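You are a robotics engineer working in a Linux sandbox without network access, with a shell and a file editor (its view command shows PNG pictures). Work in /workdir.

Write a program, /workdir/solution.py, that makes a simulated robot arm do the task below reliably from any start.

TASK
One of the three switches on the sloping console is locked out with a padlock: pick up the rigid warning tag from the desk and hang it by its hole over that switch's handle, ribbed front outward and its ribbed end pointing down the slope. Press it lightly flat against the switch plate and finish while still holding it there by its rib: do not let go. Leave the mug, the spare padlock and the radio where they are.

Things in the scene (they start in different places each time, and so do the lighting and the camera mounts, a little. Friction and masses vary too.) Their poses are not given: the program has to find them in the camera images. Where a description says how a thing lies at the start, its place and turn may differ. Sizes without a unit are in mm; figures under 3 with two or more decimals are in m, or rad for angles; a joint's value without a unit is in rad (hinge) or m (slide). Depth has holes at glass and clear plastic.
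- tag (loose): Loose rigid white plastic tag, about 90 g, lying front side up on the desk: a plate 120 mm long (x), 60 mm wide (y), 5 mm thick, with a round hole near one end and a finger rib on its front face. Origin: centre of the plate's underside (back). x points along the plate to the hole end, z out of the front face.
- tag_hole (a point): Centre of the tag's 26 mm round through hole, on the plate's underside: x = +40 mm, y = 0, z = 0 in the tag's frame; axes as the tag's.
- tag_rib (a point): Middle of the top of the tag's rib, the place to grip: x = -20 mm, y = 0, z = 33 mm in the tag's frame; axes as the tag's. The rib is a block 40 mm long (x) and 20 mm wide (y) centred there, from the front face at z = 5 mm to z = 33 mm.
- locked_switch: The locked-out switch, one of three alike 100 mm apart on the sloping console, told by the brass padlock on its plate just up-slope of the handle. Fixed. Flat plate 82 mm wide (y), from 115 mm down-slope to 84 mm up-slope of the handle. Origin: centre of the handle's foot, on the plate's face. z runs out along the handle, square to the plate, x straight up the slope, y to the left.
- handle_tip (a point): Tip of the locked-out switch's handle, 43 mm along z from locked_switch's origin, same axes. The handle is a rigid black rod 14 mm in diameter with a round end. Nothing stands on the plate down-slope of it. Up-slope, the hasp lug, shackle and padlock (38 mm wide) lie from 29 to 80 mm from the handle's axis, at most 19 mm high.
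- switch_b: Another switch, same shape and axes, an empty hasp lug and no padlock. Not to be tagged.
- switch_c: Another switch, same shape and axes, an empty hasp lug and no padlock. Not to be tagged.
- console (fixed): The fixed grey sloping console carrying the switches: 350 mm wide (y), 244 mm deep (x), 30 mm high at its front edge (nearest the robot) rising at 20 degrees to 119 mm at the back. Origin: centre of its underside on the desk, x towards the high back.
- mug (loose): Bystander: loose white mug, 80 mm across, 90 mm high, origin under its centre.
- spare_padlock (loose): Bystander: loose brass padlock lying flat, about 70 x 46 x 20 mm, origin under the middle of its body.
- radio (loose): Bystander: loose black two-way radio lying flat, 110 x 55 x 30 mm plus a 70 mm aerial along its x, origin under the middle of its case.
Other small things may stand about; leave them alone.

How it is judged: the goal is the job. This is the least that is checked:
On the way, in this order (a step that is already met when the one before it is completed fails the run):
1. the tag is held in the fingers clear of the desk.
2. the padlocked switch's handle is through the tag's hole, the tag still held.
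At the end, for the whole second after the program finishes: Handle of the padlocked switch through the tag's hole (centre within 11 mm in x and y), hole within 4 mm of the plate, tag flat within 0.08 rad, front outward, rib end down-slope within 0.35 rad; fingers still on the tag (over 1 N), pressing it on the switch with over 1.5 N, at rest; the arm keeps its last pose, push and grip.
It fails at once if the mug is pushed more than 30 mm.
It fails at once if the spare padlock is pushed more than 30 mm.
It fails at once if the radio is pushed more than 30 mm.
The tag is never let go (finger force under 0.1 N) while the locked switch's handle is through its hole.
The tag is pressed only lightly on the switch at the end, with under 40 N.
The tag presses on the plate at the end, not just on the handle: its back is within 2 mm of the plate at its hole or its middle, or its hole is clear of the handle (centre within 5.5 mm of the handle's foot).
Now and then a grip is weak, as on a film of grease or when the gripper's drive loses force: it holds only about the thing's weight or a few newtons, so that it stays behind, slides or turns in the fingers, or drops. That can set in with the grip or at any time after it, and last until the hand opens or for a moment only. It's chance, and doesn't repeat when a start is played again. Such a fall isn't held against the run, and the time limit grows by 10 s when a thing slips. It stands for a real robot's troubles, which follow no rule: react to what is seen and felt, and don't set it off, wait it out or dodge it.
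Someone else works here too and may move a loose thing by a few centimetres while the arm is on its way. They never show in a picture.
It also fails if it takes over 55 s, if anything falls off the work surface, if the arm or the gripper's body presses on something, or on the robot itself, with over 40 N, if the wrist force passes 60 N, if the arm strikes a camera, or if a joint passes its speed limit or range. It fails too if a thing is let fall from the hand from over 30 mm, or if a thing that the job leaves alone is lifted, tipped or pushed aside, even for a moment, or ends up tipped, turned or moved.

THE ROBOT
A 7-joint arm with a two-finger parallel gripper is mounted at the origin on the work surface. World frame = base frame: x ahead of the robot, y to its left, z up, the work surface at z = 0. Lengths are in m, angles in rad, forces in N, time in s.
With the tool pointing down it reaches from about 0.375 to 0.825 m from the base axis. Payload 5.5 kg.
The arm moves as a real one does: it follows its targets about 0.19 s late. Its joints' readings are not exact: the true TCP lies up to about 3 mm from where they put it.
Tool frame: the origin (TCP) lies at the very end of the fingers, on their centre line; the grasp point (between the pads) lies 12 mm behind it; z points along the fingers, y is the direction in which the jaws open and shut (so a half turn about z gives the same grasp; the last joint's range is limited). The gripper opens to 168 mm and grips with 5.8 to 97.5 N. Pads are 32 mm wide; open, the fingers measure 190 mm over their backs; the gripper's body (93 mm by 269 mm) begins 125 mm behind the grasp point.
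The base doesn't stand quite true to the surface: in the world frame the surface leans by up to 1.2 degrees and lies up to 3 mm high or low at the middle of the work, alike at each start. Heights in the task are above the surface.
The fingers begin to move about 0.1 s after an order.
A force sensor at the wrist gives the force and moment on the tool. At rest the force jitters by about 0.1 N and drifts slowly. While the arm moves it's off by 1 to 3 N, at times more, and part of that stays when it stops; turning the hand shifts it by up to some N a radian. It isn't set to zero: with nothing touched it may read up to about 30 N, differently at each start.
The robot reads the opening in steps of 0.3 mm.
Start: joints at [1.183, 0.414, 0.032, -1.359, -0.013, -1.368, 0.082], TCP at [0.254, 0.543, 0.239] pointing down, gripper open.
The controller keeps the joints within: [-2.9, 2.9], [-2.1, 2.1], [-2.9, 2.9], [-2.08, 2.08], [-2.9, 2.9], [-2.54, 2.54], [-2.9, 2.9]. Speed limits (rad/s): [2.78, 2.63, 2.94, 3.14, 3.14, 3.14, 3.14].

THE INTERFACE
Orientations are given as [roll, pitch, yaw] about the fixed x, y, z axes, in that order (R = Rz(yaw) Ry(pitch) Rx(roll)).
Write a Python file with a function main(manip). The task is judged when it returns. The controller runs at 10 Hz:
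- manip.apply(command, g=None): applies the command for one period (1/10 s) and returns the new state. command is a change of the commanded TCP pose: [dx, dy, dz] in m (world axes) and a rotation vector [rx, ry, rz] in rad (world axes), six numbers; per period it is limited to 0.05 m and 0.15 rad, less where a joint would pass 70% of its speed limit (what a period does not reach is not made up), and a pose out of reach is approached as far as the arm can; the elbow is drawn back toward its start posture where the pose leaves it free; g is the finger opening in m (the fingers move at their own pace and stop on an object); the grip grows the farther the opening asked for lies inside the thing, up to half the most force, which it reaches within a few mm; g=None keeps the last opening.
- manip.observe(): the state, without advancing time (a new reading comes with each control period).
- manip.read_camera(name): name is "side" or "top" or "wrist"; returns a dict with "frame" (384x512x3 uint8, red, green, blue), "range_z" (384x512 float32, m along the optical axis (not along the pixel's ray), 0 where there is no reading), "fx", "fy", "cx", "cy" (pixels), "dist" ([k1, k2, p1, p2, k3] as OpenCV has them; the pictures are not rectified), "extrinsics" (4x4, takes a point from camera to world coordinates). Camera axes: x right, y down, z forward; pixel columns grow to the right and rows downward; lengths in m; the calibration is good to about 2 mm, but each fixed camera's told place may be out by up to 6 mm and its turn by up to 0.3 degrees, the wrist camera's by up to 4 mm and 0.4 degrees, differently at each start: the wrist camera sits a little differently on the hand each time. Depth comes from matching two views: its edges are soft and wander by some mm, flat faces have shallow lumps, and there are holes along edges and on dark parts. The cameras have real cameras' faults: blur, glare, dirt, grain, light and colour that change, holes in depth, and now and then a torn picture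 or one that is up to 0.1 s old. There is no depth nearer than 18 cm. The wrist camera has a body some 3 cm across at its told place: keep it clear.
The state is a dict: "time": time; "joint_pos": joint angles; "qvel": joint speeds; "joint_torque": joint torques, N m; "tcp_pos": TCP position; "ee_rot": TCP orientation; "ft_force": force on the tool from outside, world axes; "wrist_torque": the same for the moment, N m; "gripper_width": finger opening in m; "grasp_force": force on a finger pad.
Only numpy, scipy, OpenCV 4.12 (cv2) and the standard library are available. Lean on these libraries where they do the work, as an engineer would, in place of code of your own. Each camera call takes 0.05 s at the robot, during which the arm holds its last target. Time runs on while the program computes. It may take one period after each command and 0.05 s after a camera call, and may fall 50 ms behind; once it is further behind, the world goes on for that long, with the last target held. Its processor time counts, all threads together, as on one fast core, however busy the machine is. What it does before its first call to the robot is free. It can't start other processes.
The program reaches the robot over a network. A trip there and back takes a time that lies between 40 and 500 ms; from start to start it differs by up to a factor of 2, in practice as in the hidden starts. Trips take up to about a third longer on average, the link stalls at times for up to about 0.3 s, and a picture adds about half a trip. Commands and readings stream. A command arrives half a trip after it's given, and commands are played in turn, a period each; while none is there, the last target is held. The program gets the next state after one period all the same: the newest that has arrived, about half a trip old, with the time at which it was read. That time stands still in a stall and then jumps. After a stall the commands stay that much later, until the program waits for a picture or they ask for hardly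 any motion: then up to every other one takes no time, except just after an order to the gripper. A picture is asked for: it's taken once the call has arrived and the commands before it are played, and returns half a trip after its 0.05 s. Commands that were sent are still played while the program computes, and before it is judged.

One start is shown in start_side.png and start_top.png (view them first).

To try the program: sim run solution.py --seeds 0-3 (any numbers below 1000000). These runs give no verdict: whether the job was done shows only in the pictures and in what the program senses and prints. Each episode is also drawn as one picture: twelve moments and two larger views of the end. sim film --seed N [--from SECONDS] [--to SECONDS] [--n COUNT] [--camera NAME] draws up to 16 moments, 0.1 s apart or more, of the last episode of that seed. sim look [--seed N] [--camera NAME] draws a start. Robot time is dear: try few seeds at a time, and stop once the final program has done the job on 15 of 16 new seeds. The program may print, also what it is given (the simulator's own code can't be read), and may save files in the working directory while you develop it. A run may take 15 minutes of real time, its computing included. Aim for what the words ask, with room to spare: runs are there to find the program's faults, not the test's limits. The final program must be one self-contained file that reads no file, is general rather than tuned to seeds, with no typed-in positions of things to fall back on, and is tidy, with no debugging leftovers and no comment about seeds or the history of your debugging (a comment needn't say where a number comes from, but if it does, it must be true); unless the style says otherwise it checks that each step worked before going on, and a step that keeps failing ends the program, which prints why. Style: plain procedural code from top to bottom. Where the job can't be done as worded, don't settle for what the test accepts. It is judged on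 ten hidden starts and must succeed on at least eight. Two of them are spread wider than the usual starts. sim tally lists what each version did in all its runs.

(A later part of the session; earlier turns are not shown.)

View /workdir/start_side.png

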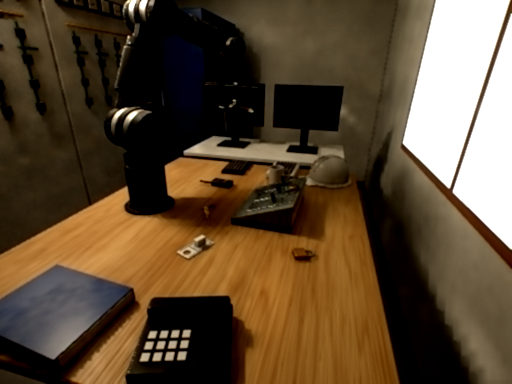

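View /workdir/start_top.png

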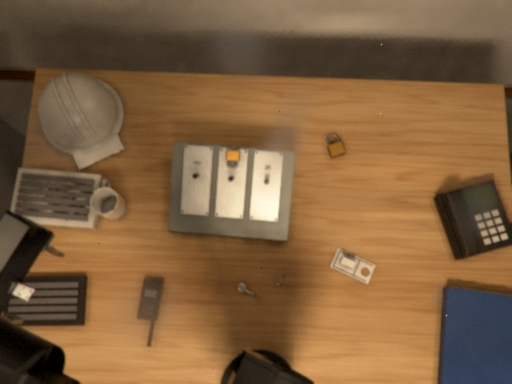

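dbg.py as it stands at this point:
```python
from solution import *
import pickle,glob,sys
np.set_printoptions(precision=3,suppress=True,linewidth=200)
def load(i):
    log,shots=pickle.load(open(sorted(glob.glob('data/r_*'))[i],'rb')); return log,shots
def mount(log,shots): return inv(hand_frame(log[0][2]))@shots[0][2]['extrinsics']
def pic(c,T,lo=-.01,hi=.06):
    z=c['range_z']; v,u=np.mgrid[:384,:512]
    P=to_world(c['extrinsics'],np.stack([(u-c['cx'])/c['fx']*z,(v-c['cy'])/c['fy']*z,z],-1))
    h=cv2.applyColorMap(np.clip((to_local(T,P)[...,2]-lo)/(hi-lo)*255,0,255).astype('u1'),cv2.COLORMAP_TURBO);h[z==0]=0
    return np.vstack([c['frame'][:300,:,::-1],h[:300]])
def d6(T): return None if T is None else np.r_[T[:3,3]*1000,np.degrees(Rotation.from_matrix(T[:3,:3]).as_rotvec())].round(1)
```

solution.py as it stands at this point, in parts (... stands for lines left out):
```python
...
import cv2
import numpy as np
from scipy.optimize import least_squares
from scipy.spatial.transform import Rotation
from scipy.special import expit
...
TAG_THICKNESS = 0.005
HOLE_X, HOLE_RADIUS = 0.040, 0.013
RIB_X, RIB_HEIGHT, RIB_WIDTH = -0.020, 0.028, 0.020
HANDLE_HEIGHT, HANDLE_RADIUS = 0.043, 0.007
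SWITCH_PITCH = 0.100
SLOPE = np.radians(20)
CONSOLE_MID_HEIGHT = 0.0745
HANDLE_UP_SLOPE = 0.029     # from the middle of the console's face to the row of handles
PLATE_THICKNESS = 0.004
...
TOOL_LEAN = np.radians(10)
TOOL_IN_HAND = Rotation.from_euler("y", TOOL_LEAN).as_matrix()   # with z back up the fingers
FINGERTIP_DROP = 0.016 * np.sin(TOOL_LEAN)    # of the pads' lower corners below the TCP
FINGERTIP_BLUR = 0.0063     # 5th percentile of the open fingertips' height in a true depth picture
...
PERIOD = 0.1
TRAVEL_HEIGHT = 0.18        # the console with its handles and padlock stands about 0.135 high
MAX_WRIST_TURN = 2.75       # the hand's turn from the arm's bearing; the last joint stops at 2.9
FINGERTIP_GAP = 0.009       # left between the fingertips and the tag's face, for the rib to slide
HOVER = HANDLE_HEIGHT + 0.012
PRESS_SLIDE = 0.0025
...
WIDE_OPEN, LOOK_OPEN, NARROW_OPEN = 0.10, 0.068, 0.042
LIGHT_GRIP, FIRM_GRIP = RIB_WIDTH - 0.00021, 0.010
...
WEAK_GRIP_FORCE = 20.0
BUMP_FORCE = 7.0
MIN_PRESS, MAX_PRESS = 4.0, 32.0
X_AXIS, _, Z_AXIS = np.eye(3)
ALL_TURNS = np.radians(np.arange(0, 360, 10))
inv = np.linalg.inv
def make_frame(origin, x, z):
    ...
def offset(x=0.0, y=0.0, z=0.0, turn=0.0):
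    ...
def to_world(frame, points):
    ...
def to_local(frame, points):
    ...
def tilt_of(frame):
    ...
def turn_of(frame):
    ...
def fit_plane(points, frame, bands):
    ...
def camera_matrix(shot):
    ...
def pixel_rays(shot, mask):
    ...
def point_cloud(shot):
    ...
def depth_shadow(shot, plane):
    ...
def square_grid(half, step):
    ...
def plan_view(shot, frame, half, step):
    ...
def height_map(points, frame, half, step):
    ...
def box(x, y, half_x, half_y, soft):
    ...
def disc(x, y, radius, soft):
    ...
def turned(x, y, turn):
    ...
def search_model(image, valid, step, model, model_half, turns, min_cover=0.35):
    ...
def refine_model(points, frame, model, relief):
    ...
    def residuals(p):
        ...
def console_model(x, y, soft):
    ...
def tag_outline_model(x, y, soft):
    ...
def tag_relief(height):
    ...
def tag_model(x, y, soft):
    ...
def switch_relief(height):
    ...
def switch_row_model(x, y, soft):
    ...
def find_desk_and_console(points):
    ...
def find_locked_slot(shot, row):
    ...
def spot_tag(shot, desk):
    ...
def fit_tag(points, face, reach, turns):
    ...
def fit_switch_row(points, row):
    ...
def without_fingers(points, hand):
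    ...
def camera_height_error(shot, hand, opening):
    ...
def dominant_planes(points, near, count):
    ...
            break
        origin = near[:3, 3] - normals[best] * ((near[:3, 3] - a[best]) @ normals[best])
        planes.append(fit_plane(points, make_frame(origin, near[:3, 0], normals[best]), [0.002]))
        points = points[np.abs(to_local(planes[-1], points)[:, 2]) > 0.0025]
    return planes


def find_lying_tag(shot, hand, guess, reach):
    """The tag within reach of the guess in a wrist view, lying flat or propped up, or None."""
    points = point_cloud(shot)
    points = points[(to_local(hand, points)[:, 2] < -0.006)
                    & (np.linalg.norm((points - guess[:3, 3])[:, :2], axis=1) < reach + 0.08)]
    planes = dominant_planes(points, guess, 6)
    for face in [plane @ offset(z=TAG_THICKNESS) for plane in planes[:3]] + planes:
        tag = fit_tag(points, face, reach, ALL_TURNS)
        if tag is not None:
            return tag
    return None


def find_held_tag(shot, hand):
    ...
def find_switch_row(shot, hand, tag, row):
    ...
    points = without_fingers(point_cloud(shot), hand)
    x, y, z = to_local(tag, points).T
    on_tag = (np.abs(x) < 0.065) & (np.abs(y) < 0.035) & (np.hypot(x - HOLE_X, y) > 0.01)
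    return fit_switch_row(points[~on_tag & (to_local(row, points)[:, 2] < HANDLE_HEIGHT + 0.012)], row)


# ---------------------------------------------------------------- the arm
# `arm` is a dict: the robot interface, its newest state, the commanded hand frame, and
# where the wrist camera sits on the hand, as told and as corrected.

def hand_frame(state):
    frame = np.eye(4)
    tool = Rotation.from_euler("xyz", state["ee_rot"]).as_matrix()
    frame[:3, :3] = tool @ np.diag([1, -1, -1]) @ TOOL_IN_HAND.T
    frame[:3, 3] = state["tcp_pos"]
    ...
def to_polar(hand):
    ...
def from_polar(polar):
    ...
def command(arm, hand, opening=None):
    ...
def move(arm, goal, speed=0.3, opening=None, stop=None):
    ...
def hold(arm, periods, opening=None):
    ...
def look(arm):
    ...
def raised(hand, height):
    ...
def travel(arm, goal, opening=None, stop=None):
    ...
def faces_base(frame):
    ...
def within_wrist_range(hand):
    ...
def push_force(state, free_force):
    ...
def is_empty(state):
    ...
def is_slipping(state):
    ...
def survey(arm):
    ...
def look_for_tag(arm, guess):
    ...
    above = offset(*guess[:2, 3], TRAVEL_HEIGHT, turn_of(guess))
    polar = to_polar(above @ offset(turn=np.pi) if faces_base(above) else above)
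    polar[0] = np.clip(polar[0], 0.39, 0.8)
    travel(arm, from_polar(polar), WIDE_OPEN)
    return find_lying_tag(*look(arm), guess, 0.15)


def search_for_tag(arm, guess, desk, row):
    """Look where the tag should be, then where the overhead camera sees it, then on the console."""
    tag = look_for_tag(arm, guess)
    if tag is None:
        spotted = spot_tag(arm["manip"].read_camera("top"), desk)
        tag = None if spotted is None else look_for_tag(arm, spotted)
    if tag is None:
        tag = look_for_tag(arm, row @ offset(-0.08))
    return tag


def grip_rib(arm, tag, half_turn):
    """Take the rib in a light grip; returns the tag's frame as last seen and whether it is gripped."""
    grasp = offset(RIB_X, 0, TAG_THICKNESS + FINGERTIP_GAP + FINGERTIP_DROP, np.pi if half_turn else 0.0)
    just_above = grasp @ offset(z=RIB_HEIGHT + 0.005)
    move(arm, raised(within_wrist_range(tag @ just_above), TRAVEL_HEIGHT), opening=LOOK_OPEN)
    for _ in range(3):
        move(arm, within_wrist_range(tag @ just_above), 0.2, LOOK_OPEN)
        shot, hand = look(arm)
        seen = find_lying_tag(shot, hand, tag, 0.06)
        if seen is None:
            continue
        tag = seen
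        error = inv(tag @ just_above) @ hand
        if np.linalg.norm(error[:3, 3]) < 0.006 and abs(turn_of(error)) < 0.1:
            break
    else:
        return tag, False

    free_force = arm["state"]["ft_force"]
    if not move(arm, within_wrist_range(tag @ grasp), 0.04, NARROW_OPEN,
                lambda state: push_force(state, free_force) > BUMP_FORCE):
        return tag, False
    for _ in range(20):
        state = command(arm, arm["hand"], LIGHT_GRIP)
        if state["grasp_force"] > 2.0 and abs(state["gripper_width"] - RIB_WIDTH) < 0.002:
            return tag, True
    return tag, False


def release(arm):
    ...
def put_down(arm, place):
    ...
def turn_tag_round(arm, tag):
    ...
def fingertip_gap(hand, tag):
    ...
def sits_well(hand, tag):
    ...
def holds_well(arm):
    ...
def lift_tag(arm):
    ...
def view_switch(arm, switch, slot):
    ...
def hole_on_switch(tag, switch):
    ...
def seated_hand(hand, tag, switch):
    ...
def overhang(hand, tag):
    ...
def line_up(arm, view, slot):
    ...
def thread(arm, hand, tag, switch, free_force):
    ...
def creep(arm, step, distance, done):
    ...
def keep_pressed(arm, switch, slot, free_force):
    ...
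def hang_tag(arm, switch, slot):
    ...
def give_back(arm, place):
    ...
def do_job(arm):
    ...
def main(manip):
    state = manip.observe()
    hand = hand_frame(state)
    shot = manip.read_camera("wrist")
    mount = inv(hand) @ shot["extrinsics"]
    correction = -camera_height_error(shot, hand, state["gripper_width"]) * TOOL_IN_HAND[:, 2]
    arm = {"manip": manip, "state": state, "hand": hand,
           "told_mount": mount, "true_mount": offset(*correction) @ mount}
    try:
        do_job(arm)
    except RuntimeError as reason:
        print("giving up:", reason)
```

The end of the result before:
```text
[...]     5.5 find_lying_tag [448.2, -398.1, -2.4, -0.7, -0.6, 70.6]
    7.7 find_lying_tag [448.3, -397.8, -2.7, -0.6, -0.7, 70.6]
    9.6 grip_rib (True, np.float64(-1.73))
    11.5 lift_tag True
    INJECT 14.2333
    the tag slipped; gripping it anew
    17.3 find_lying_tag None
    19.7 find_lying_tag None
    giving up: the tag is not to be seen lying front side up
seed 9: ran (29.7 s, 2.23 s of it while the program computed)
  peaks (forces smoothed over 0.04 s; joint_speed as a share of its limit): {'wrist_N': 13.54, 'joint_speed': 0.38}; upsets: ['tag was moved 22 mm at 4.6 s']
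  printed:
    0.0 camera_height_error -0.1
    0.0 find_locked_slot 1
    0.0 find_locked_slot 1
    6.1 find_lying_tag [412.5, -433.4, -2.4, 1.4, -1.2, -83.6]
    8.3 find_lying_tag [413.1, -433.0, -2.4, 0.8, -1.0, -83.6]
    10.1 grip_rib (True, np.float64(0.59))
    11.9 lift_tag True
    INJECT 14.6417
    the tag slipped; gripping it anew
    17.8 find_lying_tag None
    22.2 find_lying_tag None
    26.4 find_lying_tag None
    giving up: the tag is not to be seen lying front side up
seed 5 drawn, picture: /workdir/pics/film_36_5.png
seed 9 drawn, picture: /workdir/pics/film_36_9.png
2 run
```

```bash
cd /workdir; python3 -c "
from dbg import *
rows=[]
for i in(-2,-1):
  log,shots=load(i); m=mount(log,shots); print([(n,round(t,1)) for n,t,c in shots])
  S=[c for n,t,c in shots if t>15][:4]; r=[pic(c,np.eye(4),-.01,.15) for c in S]; rows.append(np.hstack(r+[r[0]*0]*(4-len(r))))
cv2.imwrite('m.png',np.vstack(rows))
for i in range(-6,-2):
  log,shots=load(i); p=None; print()
  for c,g,s in log:
    k=(g and round(g,5),round(s['grasp_force']))
    if k!=p and (k[1] or (p and p[1])): print(round(s['time'],1),k,end='; ')
    p=k
"
```

View /workdir/m.png

```text
[('wrist', 0.0), ('top', 0.0), ('top', 0.0), ('wrist', 5.1), ('wrist', 7.4), ('wrist', 11.2), ('wrist', 15.0), ('wrist', 17.0), ('top', 17.3), ('wrist', 19.3)]
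[('wrist', 0.0), ('top', 0.0), ('top', 0.0), ('wrist', 5.0), ('wrist', 5.9), ('wrist', 8.1), ('wrist', 11.7), ('wrist', 15.3), ('wrist', 16.3), ('wrist', 17.6), ('top', 17.8), ('wrist', 21.0), ('wrist', 22.0), ('wrist', 25.2), ('wrist', 26.1)]

8.4 (0.01979, 5); 8.5 (None, 8); 8.9 (0.01, 8); 9.1 (0.01, 49); 9.7 (None, 49); 15.9 (0.01, 49); 17.6 (0.01979, 49); 17.8 (0.01979, 8); 20.1 (None, 8); 
9.3 (0.01979, 6); 9.4 (None, 8); 9.8 (0.01, 8); 10.0 (0.01, 49); 10.6 (None, 49); 17.7 (0.01, 49); 19.3 (0.01979, 49); 19.5 (0.01979, 8); 21.8 (0.01979, 9); 21.9 (None, 9); 
9.4 (0.01979, 7); 9.5 (None, 8); 9.9 (0.01, 8); 10.2 (0.01, 49); 10.7 (None, 49); 12.1 (None, 27); 12.2 (None, 49); 16.5 (0.01, 49); 18.1 (0.01979, 49); 18.4 (0.01979, 8); 21.3 (None, 8); 
10.3 (0.01979, 2); 10.4 (None, 8); 10.8 (0.01, 8); 11.0 (0.01, 49); 11.3 (0.01, 11); 11.4 (0.01, 49); 11.6 (None, 49); 18.5 (0.01, 49); 20.1 (0.01979, 49); 20.3 (0.01979, 16); 20.4 (0.01979, 8); 23.3 (None, 8);
```

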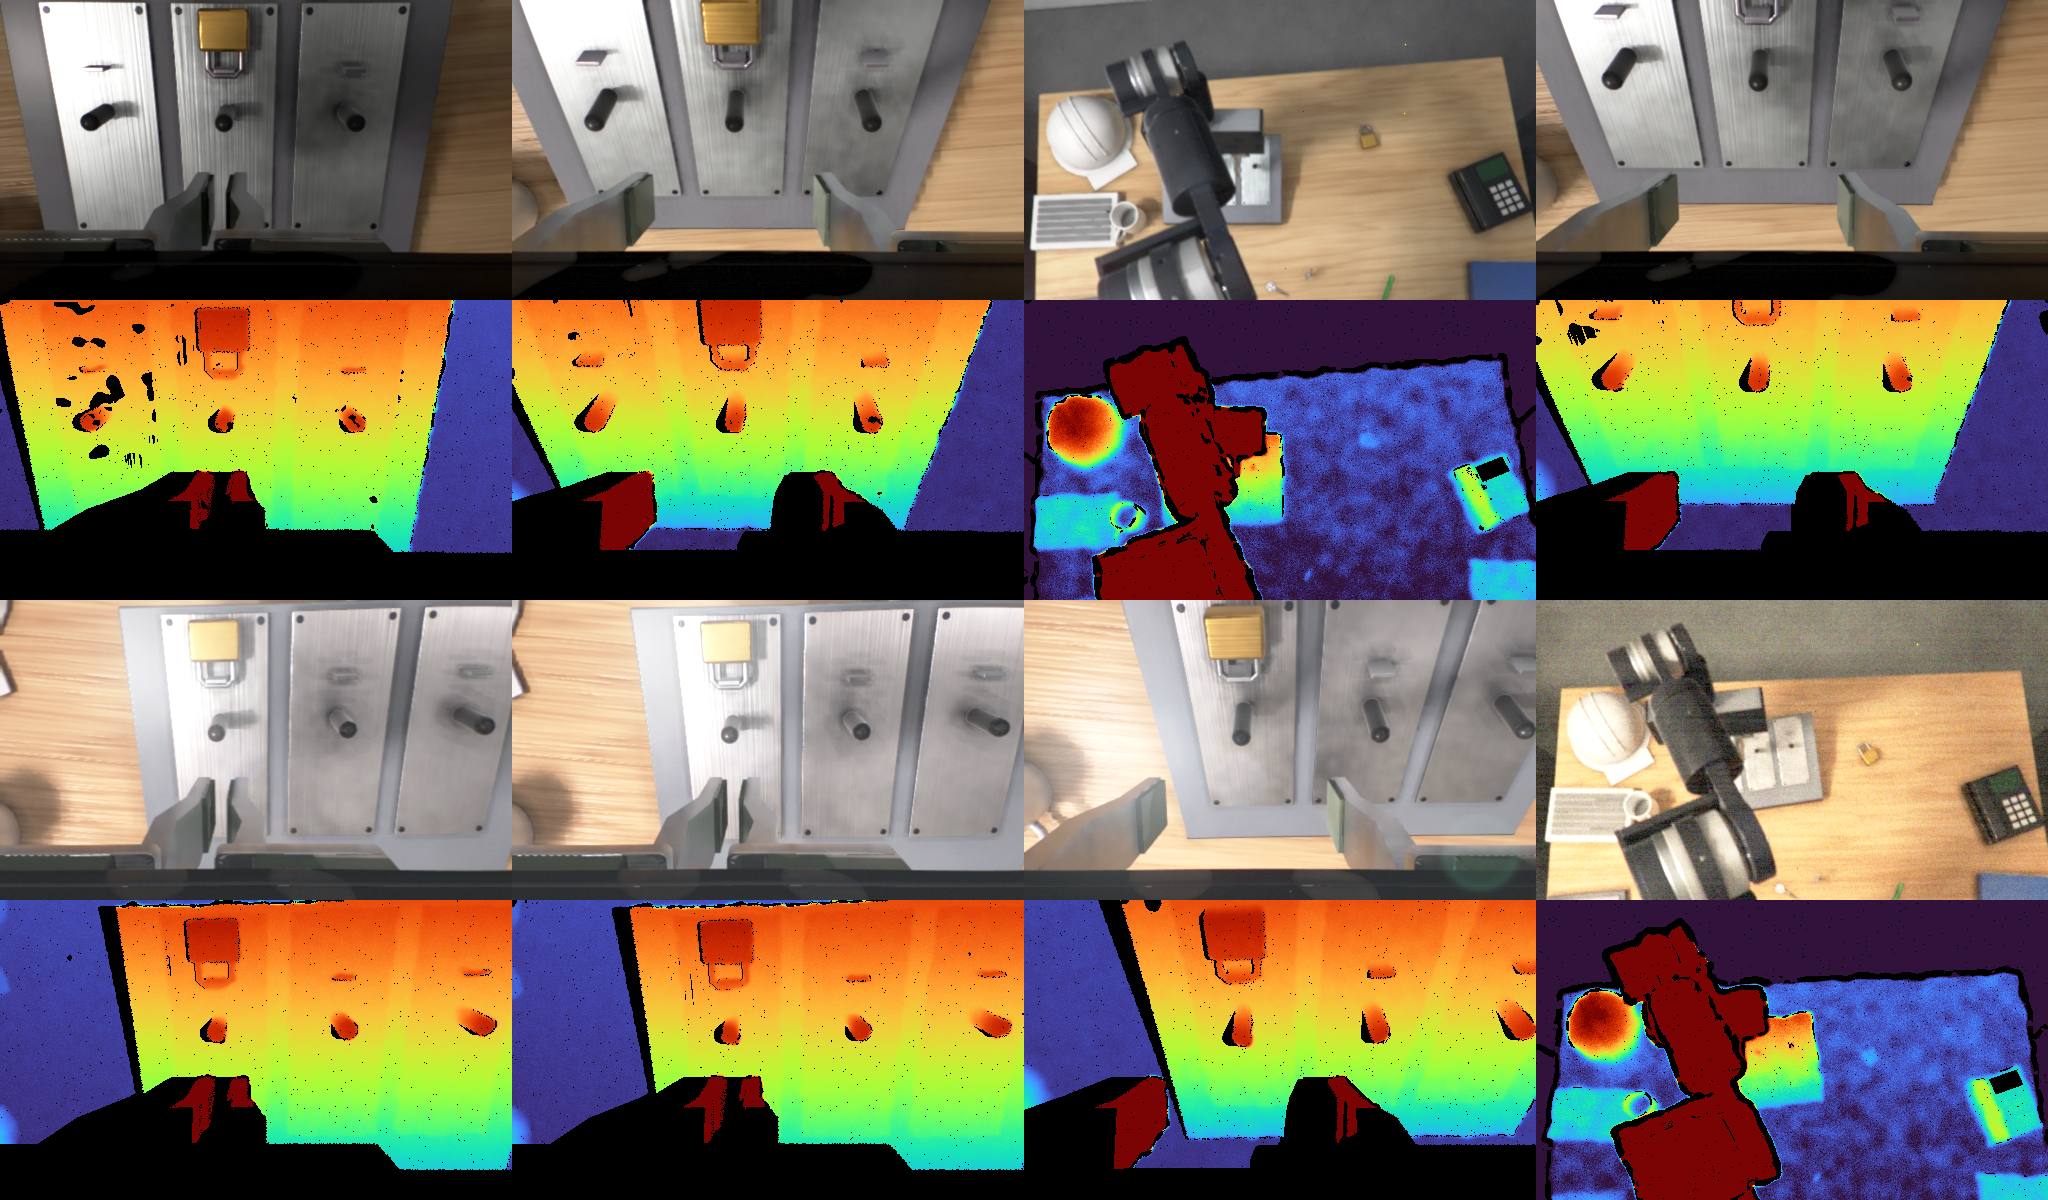

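```bash
cd /workdir; sim film --seed 5 --from 14.2 --to 16.4 --n 12 --camera side;  sim film --seed 9 --from 14.7 --to 26 --n 12 --camera top
```

View /workdir/pics/film_36_5.png

View /workdir/pics/film_36_9.png

```text
picture: /workdir/pics/part_1_5.png
picture: /workdir/pics/part_2_9.png
```

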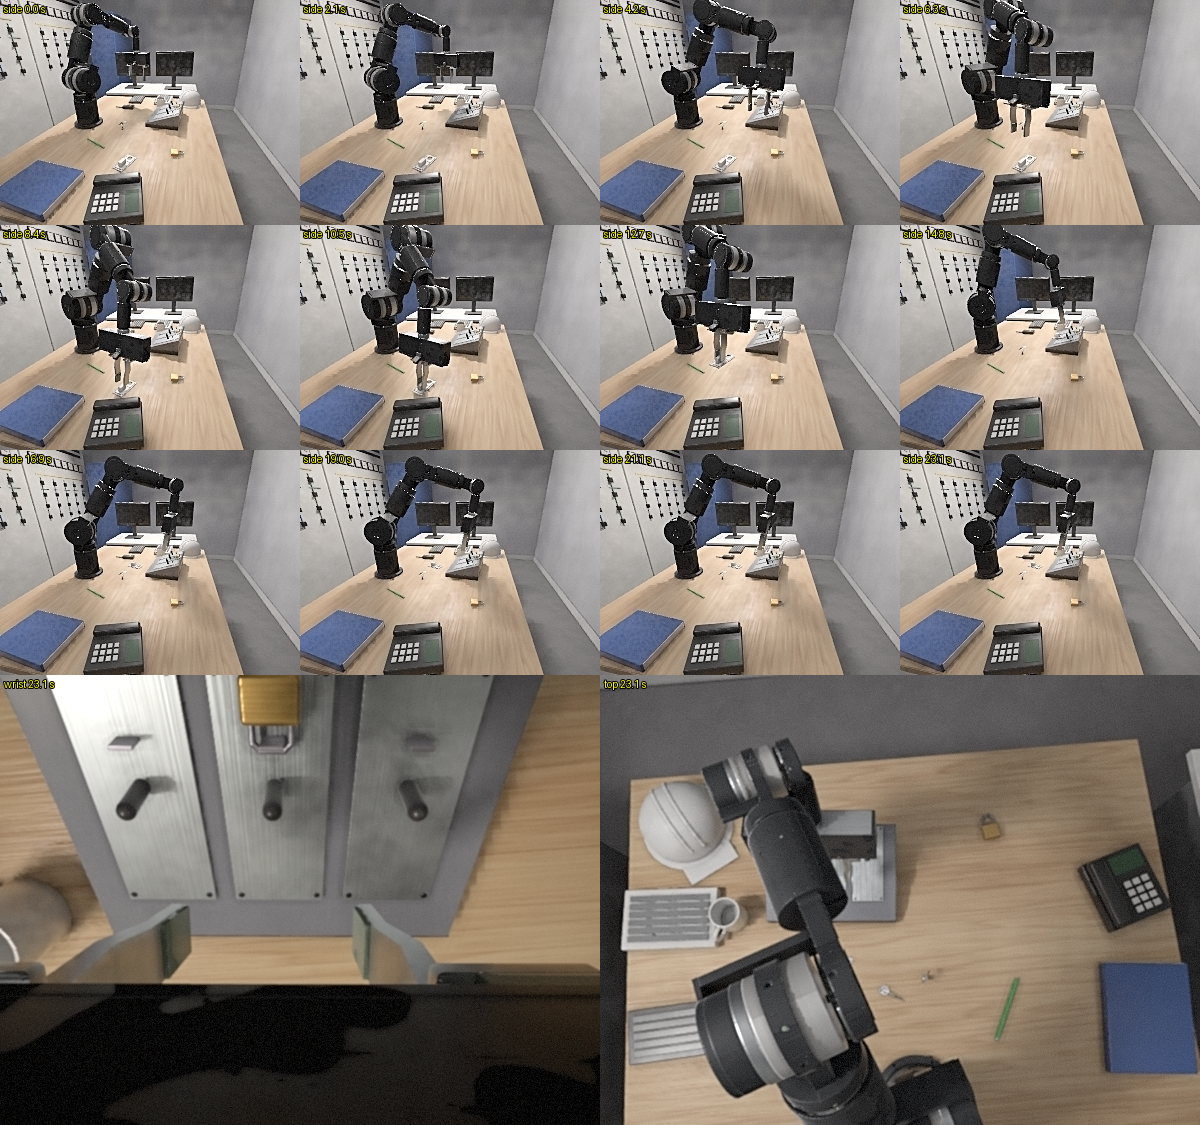

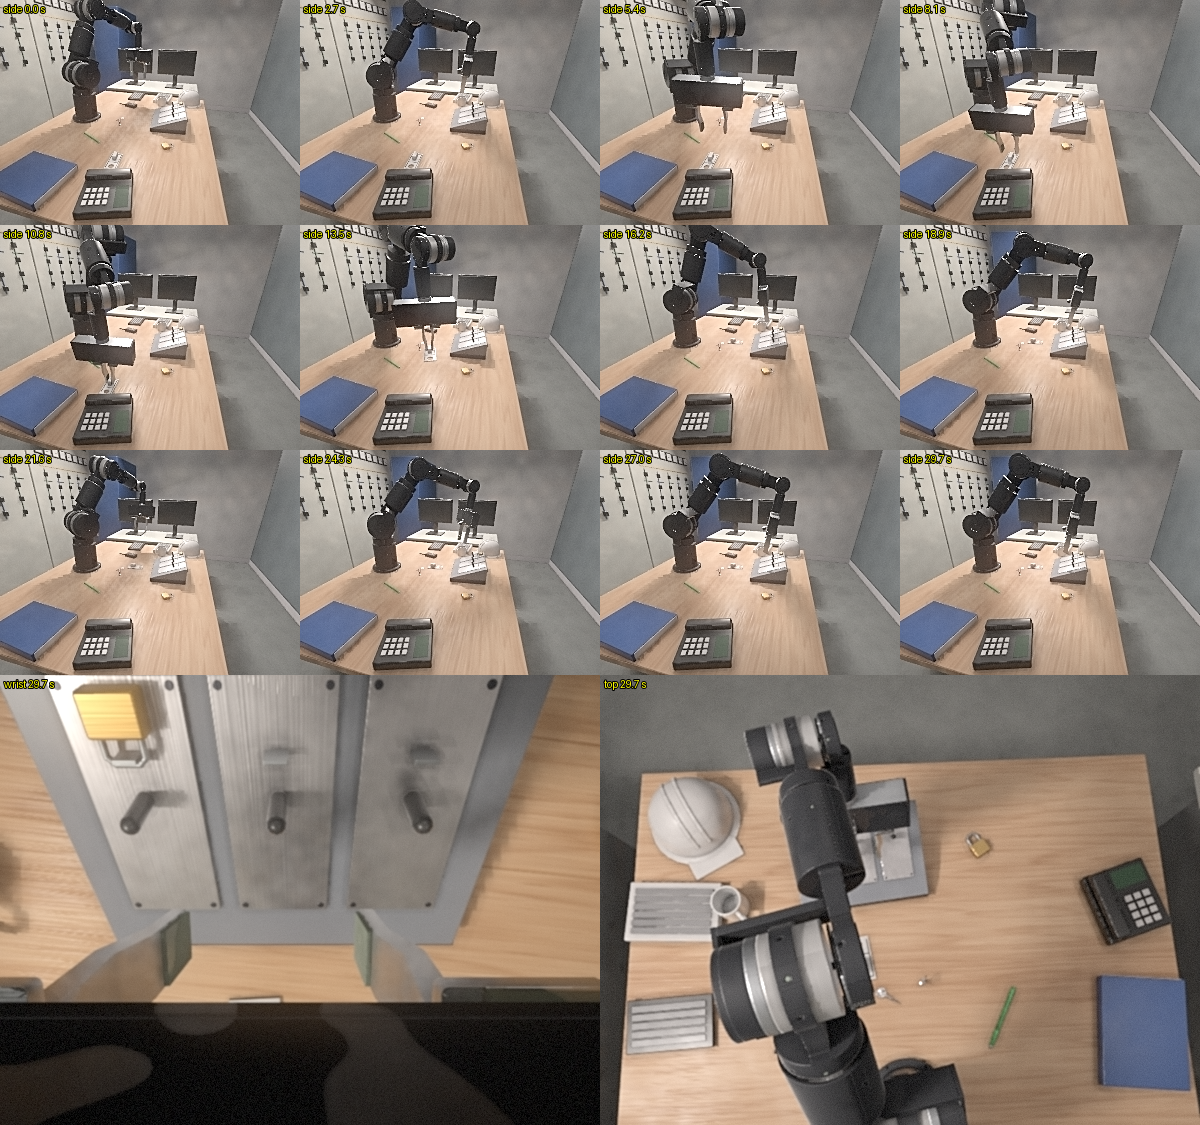

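```bash
cd /workdir; python3 - <<'E'
s=open('solution.py').read()
a=s.index("def search_for_tag"); b=s.index("def grip_rib")
s=s[:a]+'''def search_for_tag(arm, guess, desk, row):
    """Look where the tag should be, then, with the arm aside, where the overhead camera sees it."""
    places = [guess]
    x, y, _ = to_local(row, guess[:3, 3])
    if -0.16 < x < 0.16 and abs(y) < 0.2:
        # A tag that falls on the console mostly slides off its front edge.
        places.insert(0, row @ offset(-0.22, y))
    for place in places:
        tag = look_for_tag(arm, place)
        if tag is not None:
            return tag
    travel(arm, arm["home"])
    hold(arm, 3)
    spotted = spot_tag(arm["manip"].read_camera("top"), desk)
    return None if spotted is None else look_for_tag(arm, spotted)


'''+s[b:]
s=s.replace('"hand": hand,\n','"hand": hand, "home": hand,\n')
s=s.replace('''# `arm` is a dict: the robot interface, its newest state, the commanded hand frame, and
# where the wrist camera sits on the hand, as told and as corrected.''','''# `arm` is a dict: the robot interface, its newest state, the commanded and the starting hand
# frame, and where the wrist camera sits on the hand, as told and as corrected.''')
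open('solution.py','w').write(s)
E
cat > inj_hover.py <<'E'

_lu=line_up; _n=[]
def line_up(arm,view,slot):
    v=_lu(arm,view,slot)
    if not _n: _n.append(1); print('INJECT'); hold(arm,3,.0205); hold(arm,1,FIRM_GRIP)
    return v
E
(cat solution.py wrap.py inj_drop.py; echo "YDROP=-.02") > d1.py; sim run d1.py --seeds 5,9; cat solution.py wrap.py inj_hover.py > d2.py; sim run d2.py --seeds 2
```

```text
seed 5: ran (26.6 s, 1.01 s of it while the program computed)
  peaks (forces smoothed over 0.04 s; joint_speed as a share of its limit): {'wrist_N': 15.3, 'joint_speed': 0.4}
  printed:
    0.0 camera_height_error -2.0
    0.0 find_locked_slot 0
    0.0 find_locked_slot 0
    5.6 find_lying_tag [448.1, -397.9, -2.3, -0.4, -0.4, 70.5]
    7.8 find_lying_tag [448.3, -397.8, -2.7, -0.5, -0.6, 70.7]
    9.7 grip_rib (True, np.float64(-1.73))
    11.7 lift_tag True
    16.0 view_switch ('inhand', [18.3, 1.3, -17.6, 0.2, -0.1, -0.3], 'hole', [17.8, -1.7, 65.8, 0.5, -0.4, -0.1], 'q34', [-0.16, -1.72], 'grip 20.9')
    16.0 find_locked_slot 0
    17.6 view_switch ('inhand', [18.5, 1.2, -17.5, 0.0, 0.0, -0.5], 'hole', [0.9, 0.0, 56.1, 0.0, -0.0, -0.6], 'q34', [-0.15, -1.77], 'grip 20.9')
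    21.9 thread True
    22.6 view_switch ('inhand', [19.5, 0.3, -16.0, -0.1, 0.1, -0.1], 'hole', [1.3, -0.2, 0.2, -0.1, 0.0, -0.1], 'q34', [-0.14, -1.78], 'grip 7.7')
    tag held on the locked switch: hole 1.3 mm off the handle, tilt 0.001 rad, push 16.0 N
    push 0 1 0 1 0 0 0 0 1 0 0 0 0 1 0 0 0 0 8 17 15 15 15 15 15 15 16 16 16 16 16 16 16 16 16 16 16 16 15 15 16 15 15 15 16 15 15 16 15 16 grip 7.8
seed 9: ran (47.77 s, 2.84 s of it while the program computed)
  peaks (forces smoothed over 0.04 s; joint_speed as a share of its limit): {'wrist_N': 15.94, 'joint_speed': 0.32}; upsets: ['tag was moved 22 mm at 4.6 s']
  printed:
    0.0 camera_height_error -0.1
    0.0 find_locked_slot 1
    0.0 find_locked_slot 1
    6.2 find_lying_tag [412.5, -433.3, -2.4, 0.9, -1.1, -83.4]
    8.4 find_lying_tag [413.1, -432.8, -2.4, 0.8, -0.9, -83.6]
    10.2 grip_rib (True, np.float64(0.59))
    12.0 lift_tag True
    INJECT 15.5667
    the tag slipped; gripping it anew
    17.9 find_lying_tag None
    19.9 find_lying_tag None
    26.6 find_lying_tag [355.1, 60.1, -3.6, 0.8, -1.4, -99.4]
    28.7 find_lying_tag [355.8, 61.6, -3.8, 0.6, -1.1, -99.7]
    30.5 grip_rib (True, np.float64(1.12))
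    32.3 lift_tag True
    36.2 view_switch ('inhand', [18.8, 0.5, -17.7, 0.0, -0.0, 0.1], 'hole', [25.6, 1.6, 63.3, 0.2, 0.1, -0.2], 'q34', [-0.25, -1.57], 'grip 48.7')
    36.2 find_locked_slot 1
    38.8 view_switch ('inhand', [18.6, 0.6, -17.6, 0.0, 0.1, -0.2], 'hole', [-0.6, -0.1, 55.4, -0.0, 0.1, 0.2], 'q34', [-0.18, -1.67], 'grip 48.7')
    43.2 thread True
    43.8 view_switch ('inhand', [19.2, -0.2, -15.8, 0.0, 0.2, -0.0], 'hole', [2.6, -0.7, 0.2, -0.1, -0.0, -0.3], 'q34', [-0.11, -1.69], 'grip 7.7')
    tag held on the locked switch: hole 2.7 mm off the handle, tilt 0.001 rad, push 16.2 N
    push 1 1 0 0 0 0 0 0 0 0 0 1 0 0 0 0 -0 16 15 15 15 15 15 15 15 15 17 17 16 16 16 15 16 16 16 16 16 16 16 16 16 16 16 16 16 16 16 16 16 16 grip 7.8
seed 5 drawn, picture: /workdir/pics/film_38_5.png
seed 9 drawn, picture: /workdir/pics/film_38_9.png
2 run
seed 2: ran (41.74 s, 1.85 s of it while the program computed)
  peaks (forces smoothed over 0.04 s; joint_speed as a share of its limit): {'wrist_N': 18.65, 'joint_speed': 0.34}; upsets: ['tag was moved 19 mm at 4.2 s']
  printed:
    0.0 camera_height_error -2.1
    0.0 find_locked_slot 0
    0.0 find_locked_slot 0
    5.8 find_lying_tag [552.8, -266.0, 0.4, 0.2, -0.7, -34.8]
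    7.9 find_lying_tag [553.7, -266.5, 0.4, 0.2, -0.7, -34.7]
    9.7 grip_rib (True, np.float64(0.2))
    11.5 lift_tag True
    14.9 view_switch ('inhand', [19.0, 1.4, -16.7, 0.0, 0.0, -0.4], 'hole', [30.1, 4.5, 67.4, 0.3, -0.4, -0.8], 'q34', [0.03, -1.88], 'grip 48.7')
    14.9 find_locked_slot 0
    16.5 view_switch ('inhand', [19.0, 1.3, -16.7, 0.1, 0.1, -0.5], 'hole', [-0.1, -0.5, 56.0, 0.1, -0.0, -0.5], 'q34', [-0.05, -1.94], 'grip 48.7')
    INJECT
    17.1 thread False
    the tag did not go home; lifting it off again
    18.2 view_switch None
    the tag slipped; gripping it anew
    20.0 find_lying_tag [523.5, 67.4, 60.2, 18.5, -14.9, -101.0]
    23.1 find_lying_tag [563.1, 89.8, 76.8, -0.4, -21.2, -14.6]
    25.5 find_lying_tag [558.1, 86.5, 75.0, -0.6, -20.9, -15.6]
    27.2 grip_rib (True, np.float64(0.5))
    29.1 lift_tag True
    31.2 view_switch ('inhand', [19.1, 1.4, -17.2, 0.1, 0.0, -0.3], 'hole', [31.3, 5.7, 66.9, 0.5, -0.4, -0.7], 'q34', [-0.24, -1.8], 'grip 48.7')
    31.2 find_locked_slot 0
    32.8 view_switch ('inhand', [19.2, 1.2, -17.2, -0.1, 0.1, -0.3], 'hole', [0.3, 0.5, 55.7, -0.0, 0.1, -0.1], 'q34', [-0.24, -1.89], 'grip 48.7')
    37.1 thread True
    37.8 view_switch ('inhand', [19.7, 0.6, -15.4, -0.0, 0.2, -0.0], 'hole', [1.3, -0.3, 0.1, -0.0, 0.1, -0.1], 'q34', [-0.21, -1.9], 'grip 8.2')
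    tag held on the locked switch: hole 1.4 mm off the handle, tilt 0.002 rad, push 18.0 N
    push 0 0 -0 -0 0 -0 -0 -0 -0 -0 0 0 0 0 0 0 -0 4 17 17 18 17 18 18 18 19 19 20 19 19 19 18 20 19 18 18 18 19 20 19 19 18 19 20 18 18 19 18 19 18 grip 8.2
seed 2 drawn, picture: /workdir/pics/film_39_2.png
1 run
```

```bash
cd /workdir; python3 -c "
from dbg import *
r=[]
for i,ts in((-3,(17,20)),(-2,(17,20)),(-1,(19,23.2))):
  log,shots=load(i); m=mount(log,shots); print([(n,round(t,1)) for n,t,c in shots])
  if log[-1][2]['time']>30: r+=[pic(c,np.eye(4),-.01,.12) for n,t,c in shots if ts[0]<t<ts[1]][-2:]
cv2.imwrite('m.png',np.hstack(r))
"
```

View /workdir/m.png

```text
[('wrist', 0.0), ('top', 0.0), ('top', 0.0), ('wrist', 5.2), ('wrist', 7.5), ('wrist', 11.3), ('wrist', 15.6), ('wrist', 17.3), ('wrist', 22.3)]
[('wrist', 0.0), ('top', 0.0), ('top', 0.0), ('wrist', 5.0), ('wrist', 6.0), ('wrist', 8.1), ('wrist', 11.8), ('wrist', 14.7), ('wrist', 16.3), ('wrist', 17.7), ('wrist', 19.6), ('top', 22.8), ('wrist', 26.4), ('wrist', 28.5), ('wrist', 32.1), ('wrist', 36.0), ('wrist', 37.6), ('wrist', 38.6), ('wrist', 43.6)]
[('wrist', 0.0), ('top', 0.0), ('top', 0.0), ('wrist', 4.7), ('wrist', 5.6), ('wrist', 7.7), ('wrist', 11.3), ('wrist', 14.7), ('wrist', 16.3), ('wrist', 18.0), ('wrist', 19.8), ('wrist', 22.9), ('wrist', 25.2), ('wrist', 28.9), ('wrist', 31.0), ('wrist', 32.6), ('wrist', 37.5)]
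```

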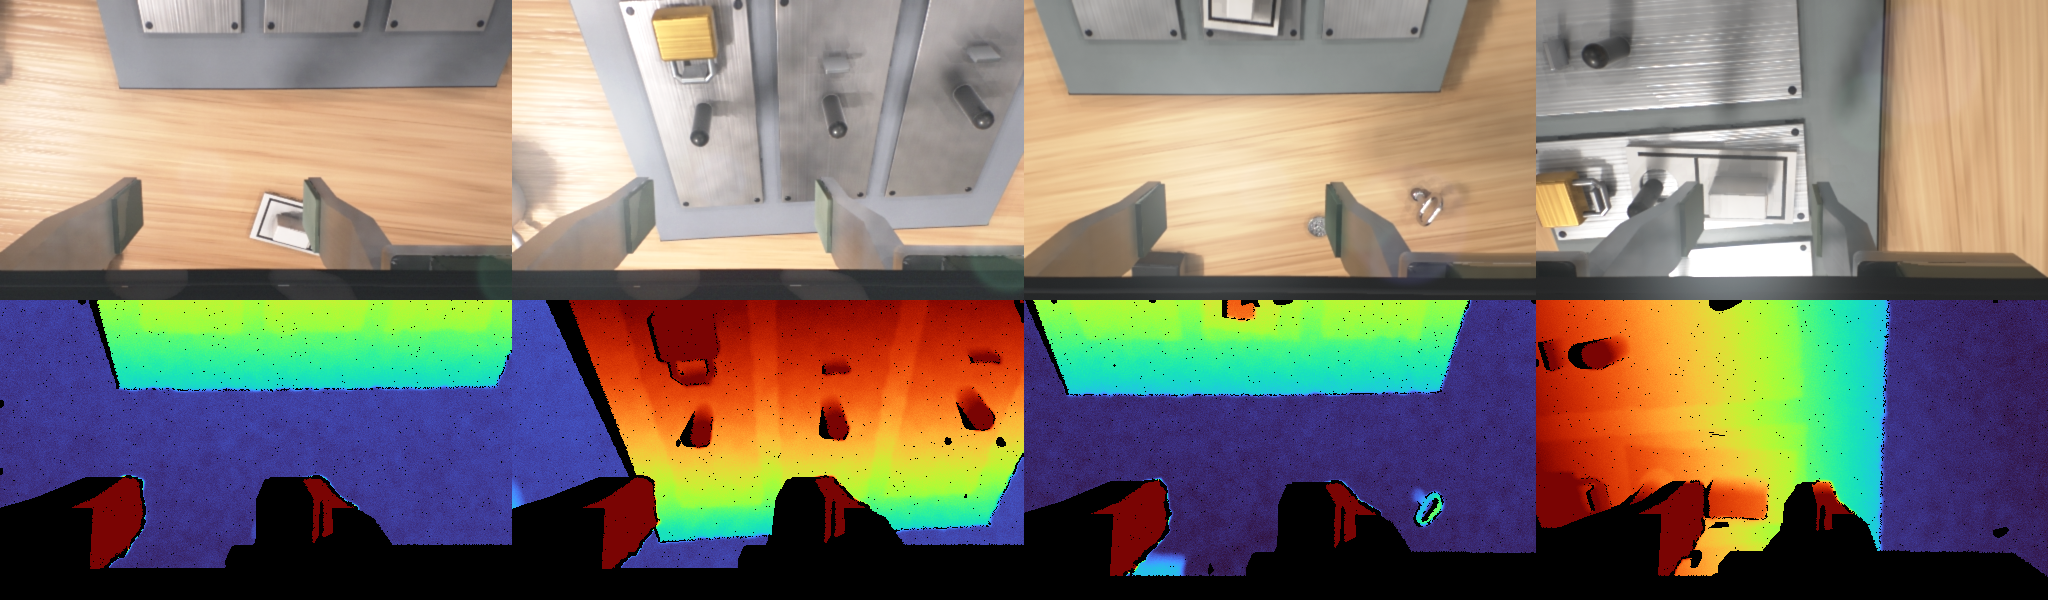

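```bash
cd /workdir; python3 - <<'E'
s=open('solution.py').read()
s=s.replace("row @ offset(-0.22, y)","row @ offset(-0.26, y)")
s=s.replace('''        tag = fit_tag(points, face, reach, ALL_TURNS)
        if tag is not None:
''','''        tag = fit_tag(points, face, reach, ALL_TURNS)
        if tag is not None and share_in_view(points, tag) > 0.55:
''')
s=s.replace('''def find_lying_tag(''','''def share_in_view(points, tag):
    """The share of the tag's outline that holds depth points."""
    _, y = square_grid(0.06, 0.006)
    return height_map(points, tag, 0.06, 0.006)[1][np.abs(y) < 0.031].mean()


def find_lying_tag(''')
open('solution.py','w').write(s)
E
python3 -c "
from dbg import *
import solution as S
f=S.share_in_view
def g(*a): r=f(*a); print(round(r,2),end=' '); return r
S.share_in_view=g
for i in range(-9,0):
  log,shots=load(i); st=dict(log[0][2]); m=inv(hand_frame(st))@shots[0][2]['extrinsics']
  for n,t,c in shots[3:]:
    s=min((s for _,_,s in log),key=lambda s:abs(s['time']-t))
    if n=='wrist' and s['gripper_width']>.06:
      h=c['extrinsics']@inv(m); gz=h.copy(); gz[2,3]=0; find_lying_tag(c,h,gz,.15); print('|',end='')
  print()
"; cat solution.py wrap.py > dev.py; sim run dev.py --seeds 200-207 | grep -v "find_locked\|camera_h\|drawn\|lift_tag True\|thread True"
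```

```text
0.99 |0.94 |
1.0 |0.94 |
1.0 |0.92 |
1.0 |1.0 |0.9 |
1.0 |0.94 |||
1.0 |1.0 |0.94 ||||||
1.0 |0.94 |
1.0 |1.0 |0.95 |||1.0 |0.95 |
1.0 |1.0 |0.94 |0.52 0.28 0.44 |0.78 |0.91 |
seed 200: ran (23.86 s, 1.07 s of it while the program computed)
  peaks (forces smoothed over 0.04 s; joint_speed as a share of its limit): {'wrist_N': 19.24, 'joint_speed': 0.21}
  printed:
    4.5 find_lying_tag [435.0, -247.9, -1.1, 0.5, -0.9, -21.1]
    6.7 find_lying_tag [435.3, -248.2, -1.7, 0.4, -0.9, -20.9]
    8.5 grip_rib (True, np.float64(-0.13))
    13.4 view_switch ('inhand', [19.0, 3.6, -16.4, 0.0, 0.1, 0.1], 'hole', [18.8, -5.3, 75.7, -0.3, -0.0, -0.6], 'q34', [0.01, -1.75], 'grip 48.7')
    15.1 view_switch ('inhand', [19.2, 3.5, -16.4, 0.1, -0.0, 0.3], 'hole', [-0.6, -0.1, 55.7, 0.1, -0.1, 0.3], 'q34', [-0.04, -1.8], 'grip 48.7')
    19.9 view_switch ('inhand', [19.6, 2.7, -15.0, -0.1, 0.2, 0.4], 'hole', [1.2, -0.4, 0.2, -0.1, 0.1, 0.4], 'q34', [-0.09, -1.78], 'grip 8.1')
    tag held on the locked switch: hole 1.3 mm off the handle, tilt 0.003 rad, push 19.0 N
    push -0 0 0 -0 -0 -0 -1 -0 -0 -0 -0 -0 -0 -0 -0 -0 -0 3 17 18 18 17 18 17 19 19 19 19 19 19 20 19 20 20 19 20 20 20 20 19 19 19 19 19 18 19 19 19 19 20 grip 8.2
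seed 201: ran (26.77 s, 1.07 s of it while the program computed)
  peaks (forces smoothed over 0.04 s; joint_speed as a share of its limit): {'wrist_N': 19.66, 'joint_speed': 0.29}
  printed:
    5.7 find_lying_tag [464.7, -441.2, -1.2, -0.7, -0.7, 22.3]
    8.0 find_lying_tag [465.1, -441.0, -1.8, -0.4, -0.8, 22.2]
    9.9 grip_rib (True, np.float64(-0.95))
    16.2 view_switch ('inhand', [18.7, 2.8, -16.7, -0.1, -0.1, -0.6], 'hole', [21.0, 4.9, 63.7, 0.3, -0.4, -1.1], 'q34', [-0.03, -1.82], 'grip 48.7')
    17.8 view_switch ('inhand', [18.9, 2.7, -16.7, 0.1, -0.0, -0.6], 'hole', [0.3, -0.6, 55.7, 0.1, -0.0, -0.7], 'q34', [-0.08, -1.86], 'grip 48.7')
    22.8 view_switch ('inhand', [19.5, 1.8, -15.1, 0.1, 0.3, -0.2], 'hole', [1.8, -0.8, 0.4, 0.1, 0.1, -0.3], 'q34', [-0.14, -1.85], 'grip 8.7')
    tag held on the locked switch: hole 2.0 mm off the handle, tilt 0.002 rad, push 20.2 N
    push 0 0 0 1 1 0 0 0 0 0 0 -0 0 0 0 0 0 4 17 19 18 18 18 19 19 20 20 20 20 20 21 20 20 20 20 21 21 21 21 21 21 21 21 21 21 20 20 20 20 20 grip 8.7
seed 202: ran (27.06 s, 1.27 s of it while the program computed)
  peaks (forces smoothed over 0.04 s; joint_speed as a share of its limit): {'wrist_N': 18.97, 'joint_speed': 0.36}
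  printed:
    6.7 find_lying_tag [506.0, -373.7, -0.2, 0.5, -0.8, -38.3]
    8.9 find_lying_tag [506.7, -373.5, -0.2, 0.6, -0.7, -38.2]
    10.9 grip_rib (True, np.float64(0.09))
    16.2 view_switch ('inhand', [19.2, 3.3, -16.8, -0.2, -0.1, 0.3], 'hole', [26.0, 0.8, 74.8, -0.3, -0.7, -0.8], 'q34', [-0.21, -2.07], 'grip 48.7')
    18.0 view_switch ('inhand', [19.1, 3.6, -16.7, -0.2, 0.0, -0.1], 'hole', [0.6, -0.0, 55.7, -0.2, -0.0, -0.2], 'q34', [-0.51, -2.07], 'grip 48.7')
    23.0 view_switch ('inhand', [20.2, 3.0, -14.8, -0.1, 0.2, 0.2], 'hole', [0.9, -0.6, 0.1, -0.1, 0.2, 0.3], 'q34', [-0.54, -2.07], 'grip 7.9')
    tag held on the locked switch: hole 1.1 mm off the handle, tilt 0.004 rad, push 19.1 N
    push 0 0 0 1 0 0 0 1 0 0 1 0 0 0 0 0 0 0 17 17 17 18 18 18 18 19 19 19 19 19 19 19 19 19 19 19 19 19 19 19 19 19 19 19 19 19 19 19 19 19 grip 7.9
seed 203: ran (27.92 s, 1.16 s of it while the program computed)
  peaks (forces smoothed over 0.04 s; joint_speed as a share of its limit): {'wrist_N': 18.11, 'joint_speed': 0.33}; upsets: ['tag was moved 23 mm at 4.8 s']
  printed:
    5.5 find_lying_tag [516.5, -194.0, -1.8, 0.9, -0.4, -159.2]
    7.6 find_lying_tag [517.2, -194.0, -1.5, 1.3, -0.6, -159.1]
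    9.5 grip_rib (True, np.float64(2.18))
    17.2 view_switch ('inhand', [18.8, 1.7, -15.7, 0.1, 0.2, 0.0], 'hole', [19.0, 13.3, 74.1, 0.0, 0.1, -1.7], 'q34', [0.05, -1.89], 'grip 25.8')
    18.9 view_switch ('inhand', [18.8, 1.5, -15.8, 0.1, 0.2, 0.2], 'hole', [-0.8, -0.2, 55.3, 0.1, 0.2, -0.1], 'q34', [-0.03, -1.93], 'grip 25.8')
    23.9 view_switch ('inhand', [19.3, 0.7, -13.8, 0.1, 0.1, 0.5], 'hole', [1.9, -0.1, 0.3, 0.0, 0.1, 1.0], 'q34', [-0.13, -1.91], 'grip 7.8')
    tag held on the locked switch: hole 1.9 mm off the handle, tilt 0.001 rad, push 17.9 N
    push -0 0 -0 -0 -0 -0 -0 -0 -0 -0 -0 -0 -0 -0 -0 -0 -0 16 16 16 16 16 17 17 16 18 18 18 18 18 18 18 18 17 18 18 18 17 18 18 18 18 17 18 18 18 18 18 18 18 grip 7.8
seed 204: ran (37.73 s, 1.33 s of it while the program computed)
  peaks (forces smoothed over 0.04 s; joint_speed as a share of its limit): {'wrist_N': 19.69, 'joint_speed': 0.22}
  printed:
    5.1 find_lying_tag [472.7, -229.7, -0.6, 1.7, -0.6, -125.9]
    7.3 find_lying_tag [472.9, -229.7, -1.2, 1.4, -0.7, -125.7]
    9.1 grip_rib (True, np.float64(1.45))
    10.9 lift_tag False
    the tag slipped; gripping it anew
    16.1 find_lying_tag [475.1, -230.7, -0.5, 1.3, -0.6, -126.1]
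    18.3 find_lying_tag [475.0, -230.9, -1.1, 1.4, -0.5, -125.4]
    20.2 grip_rib (True, np.float64(1.51))
    27.1 view_switch ('inhand', [19.0, 3.4, -17.7, -0.1, 0.0, 0.2], 'hole', [26.1, 0.4, 62.6, -0.4, -0.5, -1.5], 'q34', [0.12, -1.9], 'grip 25.3')
    28.7 view_switch ('inhand', [19.1, 3.2, -17.6, 0.0, 0.1, 0.3], 'hole', [-1.6, -1.1, 56.1, 0.0, 0.1, 0.5], 'q34', [0.02, -1.94], 'grip 25.3')
    33.8 view_switch ('inhand', [20.0, 2.6, -16.0, 0.2, 0.4, 0.6], 'hole', [1.9, -0.4, 0.2, 0.1, 0.2, 0.4], 'q34', [-0.14, -1.91], 'grip 7.7')
    tag held on the locked switch: hole 2.0 mm off the handle, tilt 0.005 rad, push 18.8 N
    push 0 -0 -0 -0 -0 -0 -0 -0 -0 -0 -0 -0 0 0 0 0 0 4 18 18 17 18 18 18 18 19 18 19 18 18 19 19 18 19 19 19 19 19 19 19 19 19 19 20 19 20 19 19 19 19 grip 7.7
seed 205: ran (27.47 s, 0.85 s of it while the program computed)
  peaks (forces smoothed over 0.04 s; joint_speed as a share of its limit): {'wrist_N': 19.46, 'joint_speed': 0.24}; upsets: ['tag was moved 21 mm at 4.7 s']
  printed:
    6.5 find_lying_tag [496.3, -438.5, -2.6, 0.5, -0.8, -57.2]
    8.7 find_lying_tag [497.1, -438.4, -1.8, 0.7, -0.7, -56.9]
    10.6 grip_rib (True, np.float64(0.31))
    17.0 view_switch ('inhand', [19.1, 4.4, -16.5, -0.1, -0.1, -0.7], 'hole', [14.3, 4.7, 70.7, 0.0, -0.5, -1.1], 'q34', [0.13, -1.64], 'grip 48.7')
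    18.5 view_switch ('inhand', [19.0, 3.9, -16.4, -0.1, -0.1, -0.3], 'hole', [-0.3, -0.6, 55.4, -0.1, -0.1, -0.4], 'q34', [0.06, -1.66], 'grip 48.7')
    23.5 view_switch ('inhand', [19.5, 3.3, -14.6, 0.1, 0.3, -0.1], 'hole', [1.0, -0.8, 0.2, 0.0, 0.3, -0.2], 'q34', [-0.06, -1.63], 'grip 8.2')
    tag held on the locked switch: hole 1.3 mm off the handle, tilt 0.005 rad, push 19.6 N
    push 0 1 0 0 0 0 0 0 0 0 0 0 0 -0 -0 0 0 11 17 18 18 18 18 18 18 19 19 19 19 19 19 19 19 20 20 20 20 20 20 20 20 20 20 20 20 21 20 20 20 20 grip 8.2
seed 206: ran (27.19 s, 0.9 s of it while the program computed)
  peaks (forces smoothed over 0.04 s; joint_speed as a share of its limit): {'wrist_N': 16.65, 'joint_speed': 0.24}; upsets: ['tag was moved 22 mm at 4.7 s']
  printed:
    6.3 find_lying_tag [526.0, -346.1, -1.1, 0.5, -0.6, -58.6]
    8.6 find_lying_tag [527.0, -346.2, -0.8, 0.7, -0.9, -59.4]
    10.5 grip_rib (True, np.float64(0.45))
    16.6 view_switch ('inhand', [19.1, 2.4, -16.4, 0.0, 0.0, 0.5], 'hole', [15.3, 6.1, 60.0, -0.5, -0.1, -1.4], 'q34', [0.13, -1.66], 'grip 48.7')
    18.2 view_switch ('inhand', [19.2, 2.5, -16.4, 0.0, 0.1, 0.3], 'hole', [-0.2, -0.5, 56.2, -0.0, 0.0, 0.4], 'q34', [0.05, -1.7], 'grip 48.7')
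    23.2 view_switch ('inhand', [19.8, 1.6, -14.8, -0.0, 0.1, 0.5], 'hole', [2.4, -0.8, 0.2, -0.0, 0.0, 0.2], 'q34', [-0.06, -1.67], 'grip 7.8')
    tag held on the locked switch: hole 2.6 mm off the handle, tilt 0.000 rad, push 17.0 N
    push -0 0 -0 0 0 -0 -0 -0 -0 -0 -0 -0 0 0 -0 -0 0 3 15 15 15 15 15 15 15 16 16 16 16 16 17 17 17 17 17 17 17 17 17 17 17 17 17 17 17 17 17 17 16 16 grip 7.8
seed 207: ran (25.56 s, 0.97 s of it while the program computed)
  peaks (forces smoothed over 0.04 s; joint_speed as a share of its limit): {'wrist_N': 17.9, 'joint_speed': 0.36}; upsets: ['tag was moved 16 mm at 4.1 s']
  printed:
    5.2 find_lying_tag [420.4, -338.5, -1.9, -0.0, -1.0, -1.5]
    7.4 find_lying_tag [421.0, -339.0, -2.0, 0.3, -1.1, -1.9]
    9.3 grip_rib (True, np.float64(-0.53))
    15.1 view_switch ('inhand', [19.3, 4.9, -16.3, -0.2, 0.1, -0.5], 'hole', [11.9, 2.9, 72.4, -0.1, -0.2, -0.8], 'q34', [-0.24, -2.07], 'grip 48.7')
    16.6 view_switch ('inhand', [19.2, 4.7, -16.4, -0.2, -0.1, -0.4], 'hole', [0.0, 0.2, 55.7, -0.1, -0.2, -0.3], 'q34', [-0.4, -2.07], 'grip 48.7')
    21.6 view_switch ('inhand', [20.2, 4.3, -14.6, 0.0, 0.1, -0.2], 'hole', [2.0, -0.7, 0.2, -0.0, -0.0, -0.4], 'q34', [-0.44, -2.07], 'grip 7.7')
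    tag held on the locked switch: hole 2.1 mm off the handle, tilt 0.001 rad, push 18.0 N
    push -0 -0 0 -0 -0 -0 -0 0 0 -0 -0 -0 0 -0 -0 0 0 -0 1 16 16 16 17 17 17 18 18 18 18 18 18 18 18 18 18 18 18 18 18 18 18 18 18 18 18 18 18 18 18 18 grip 7.7
8 run
```

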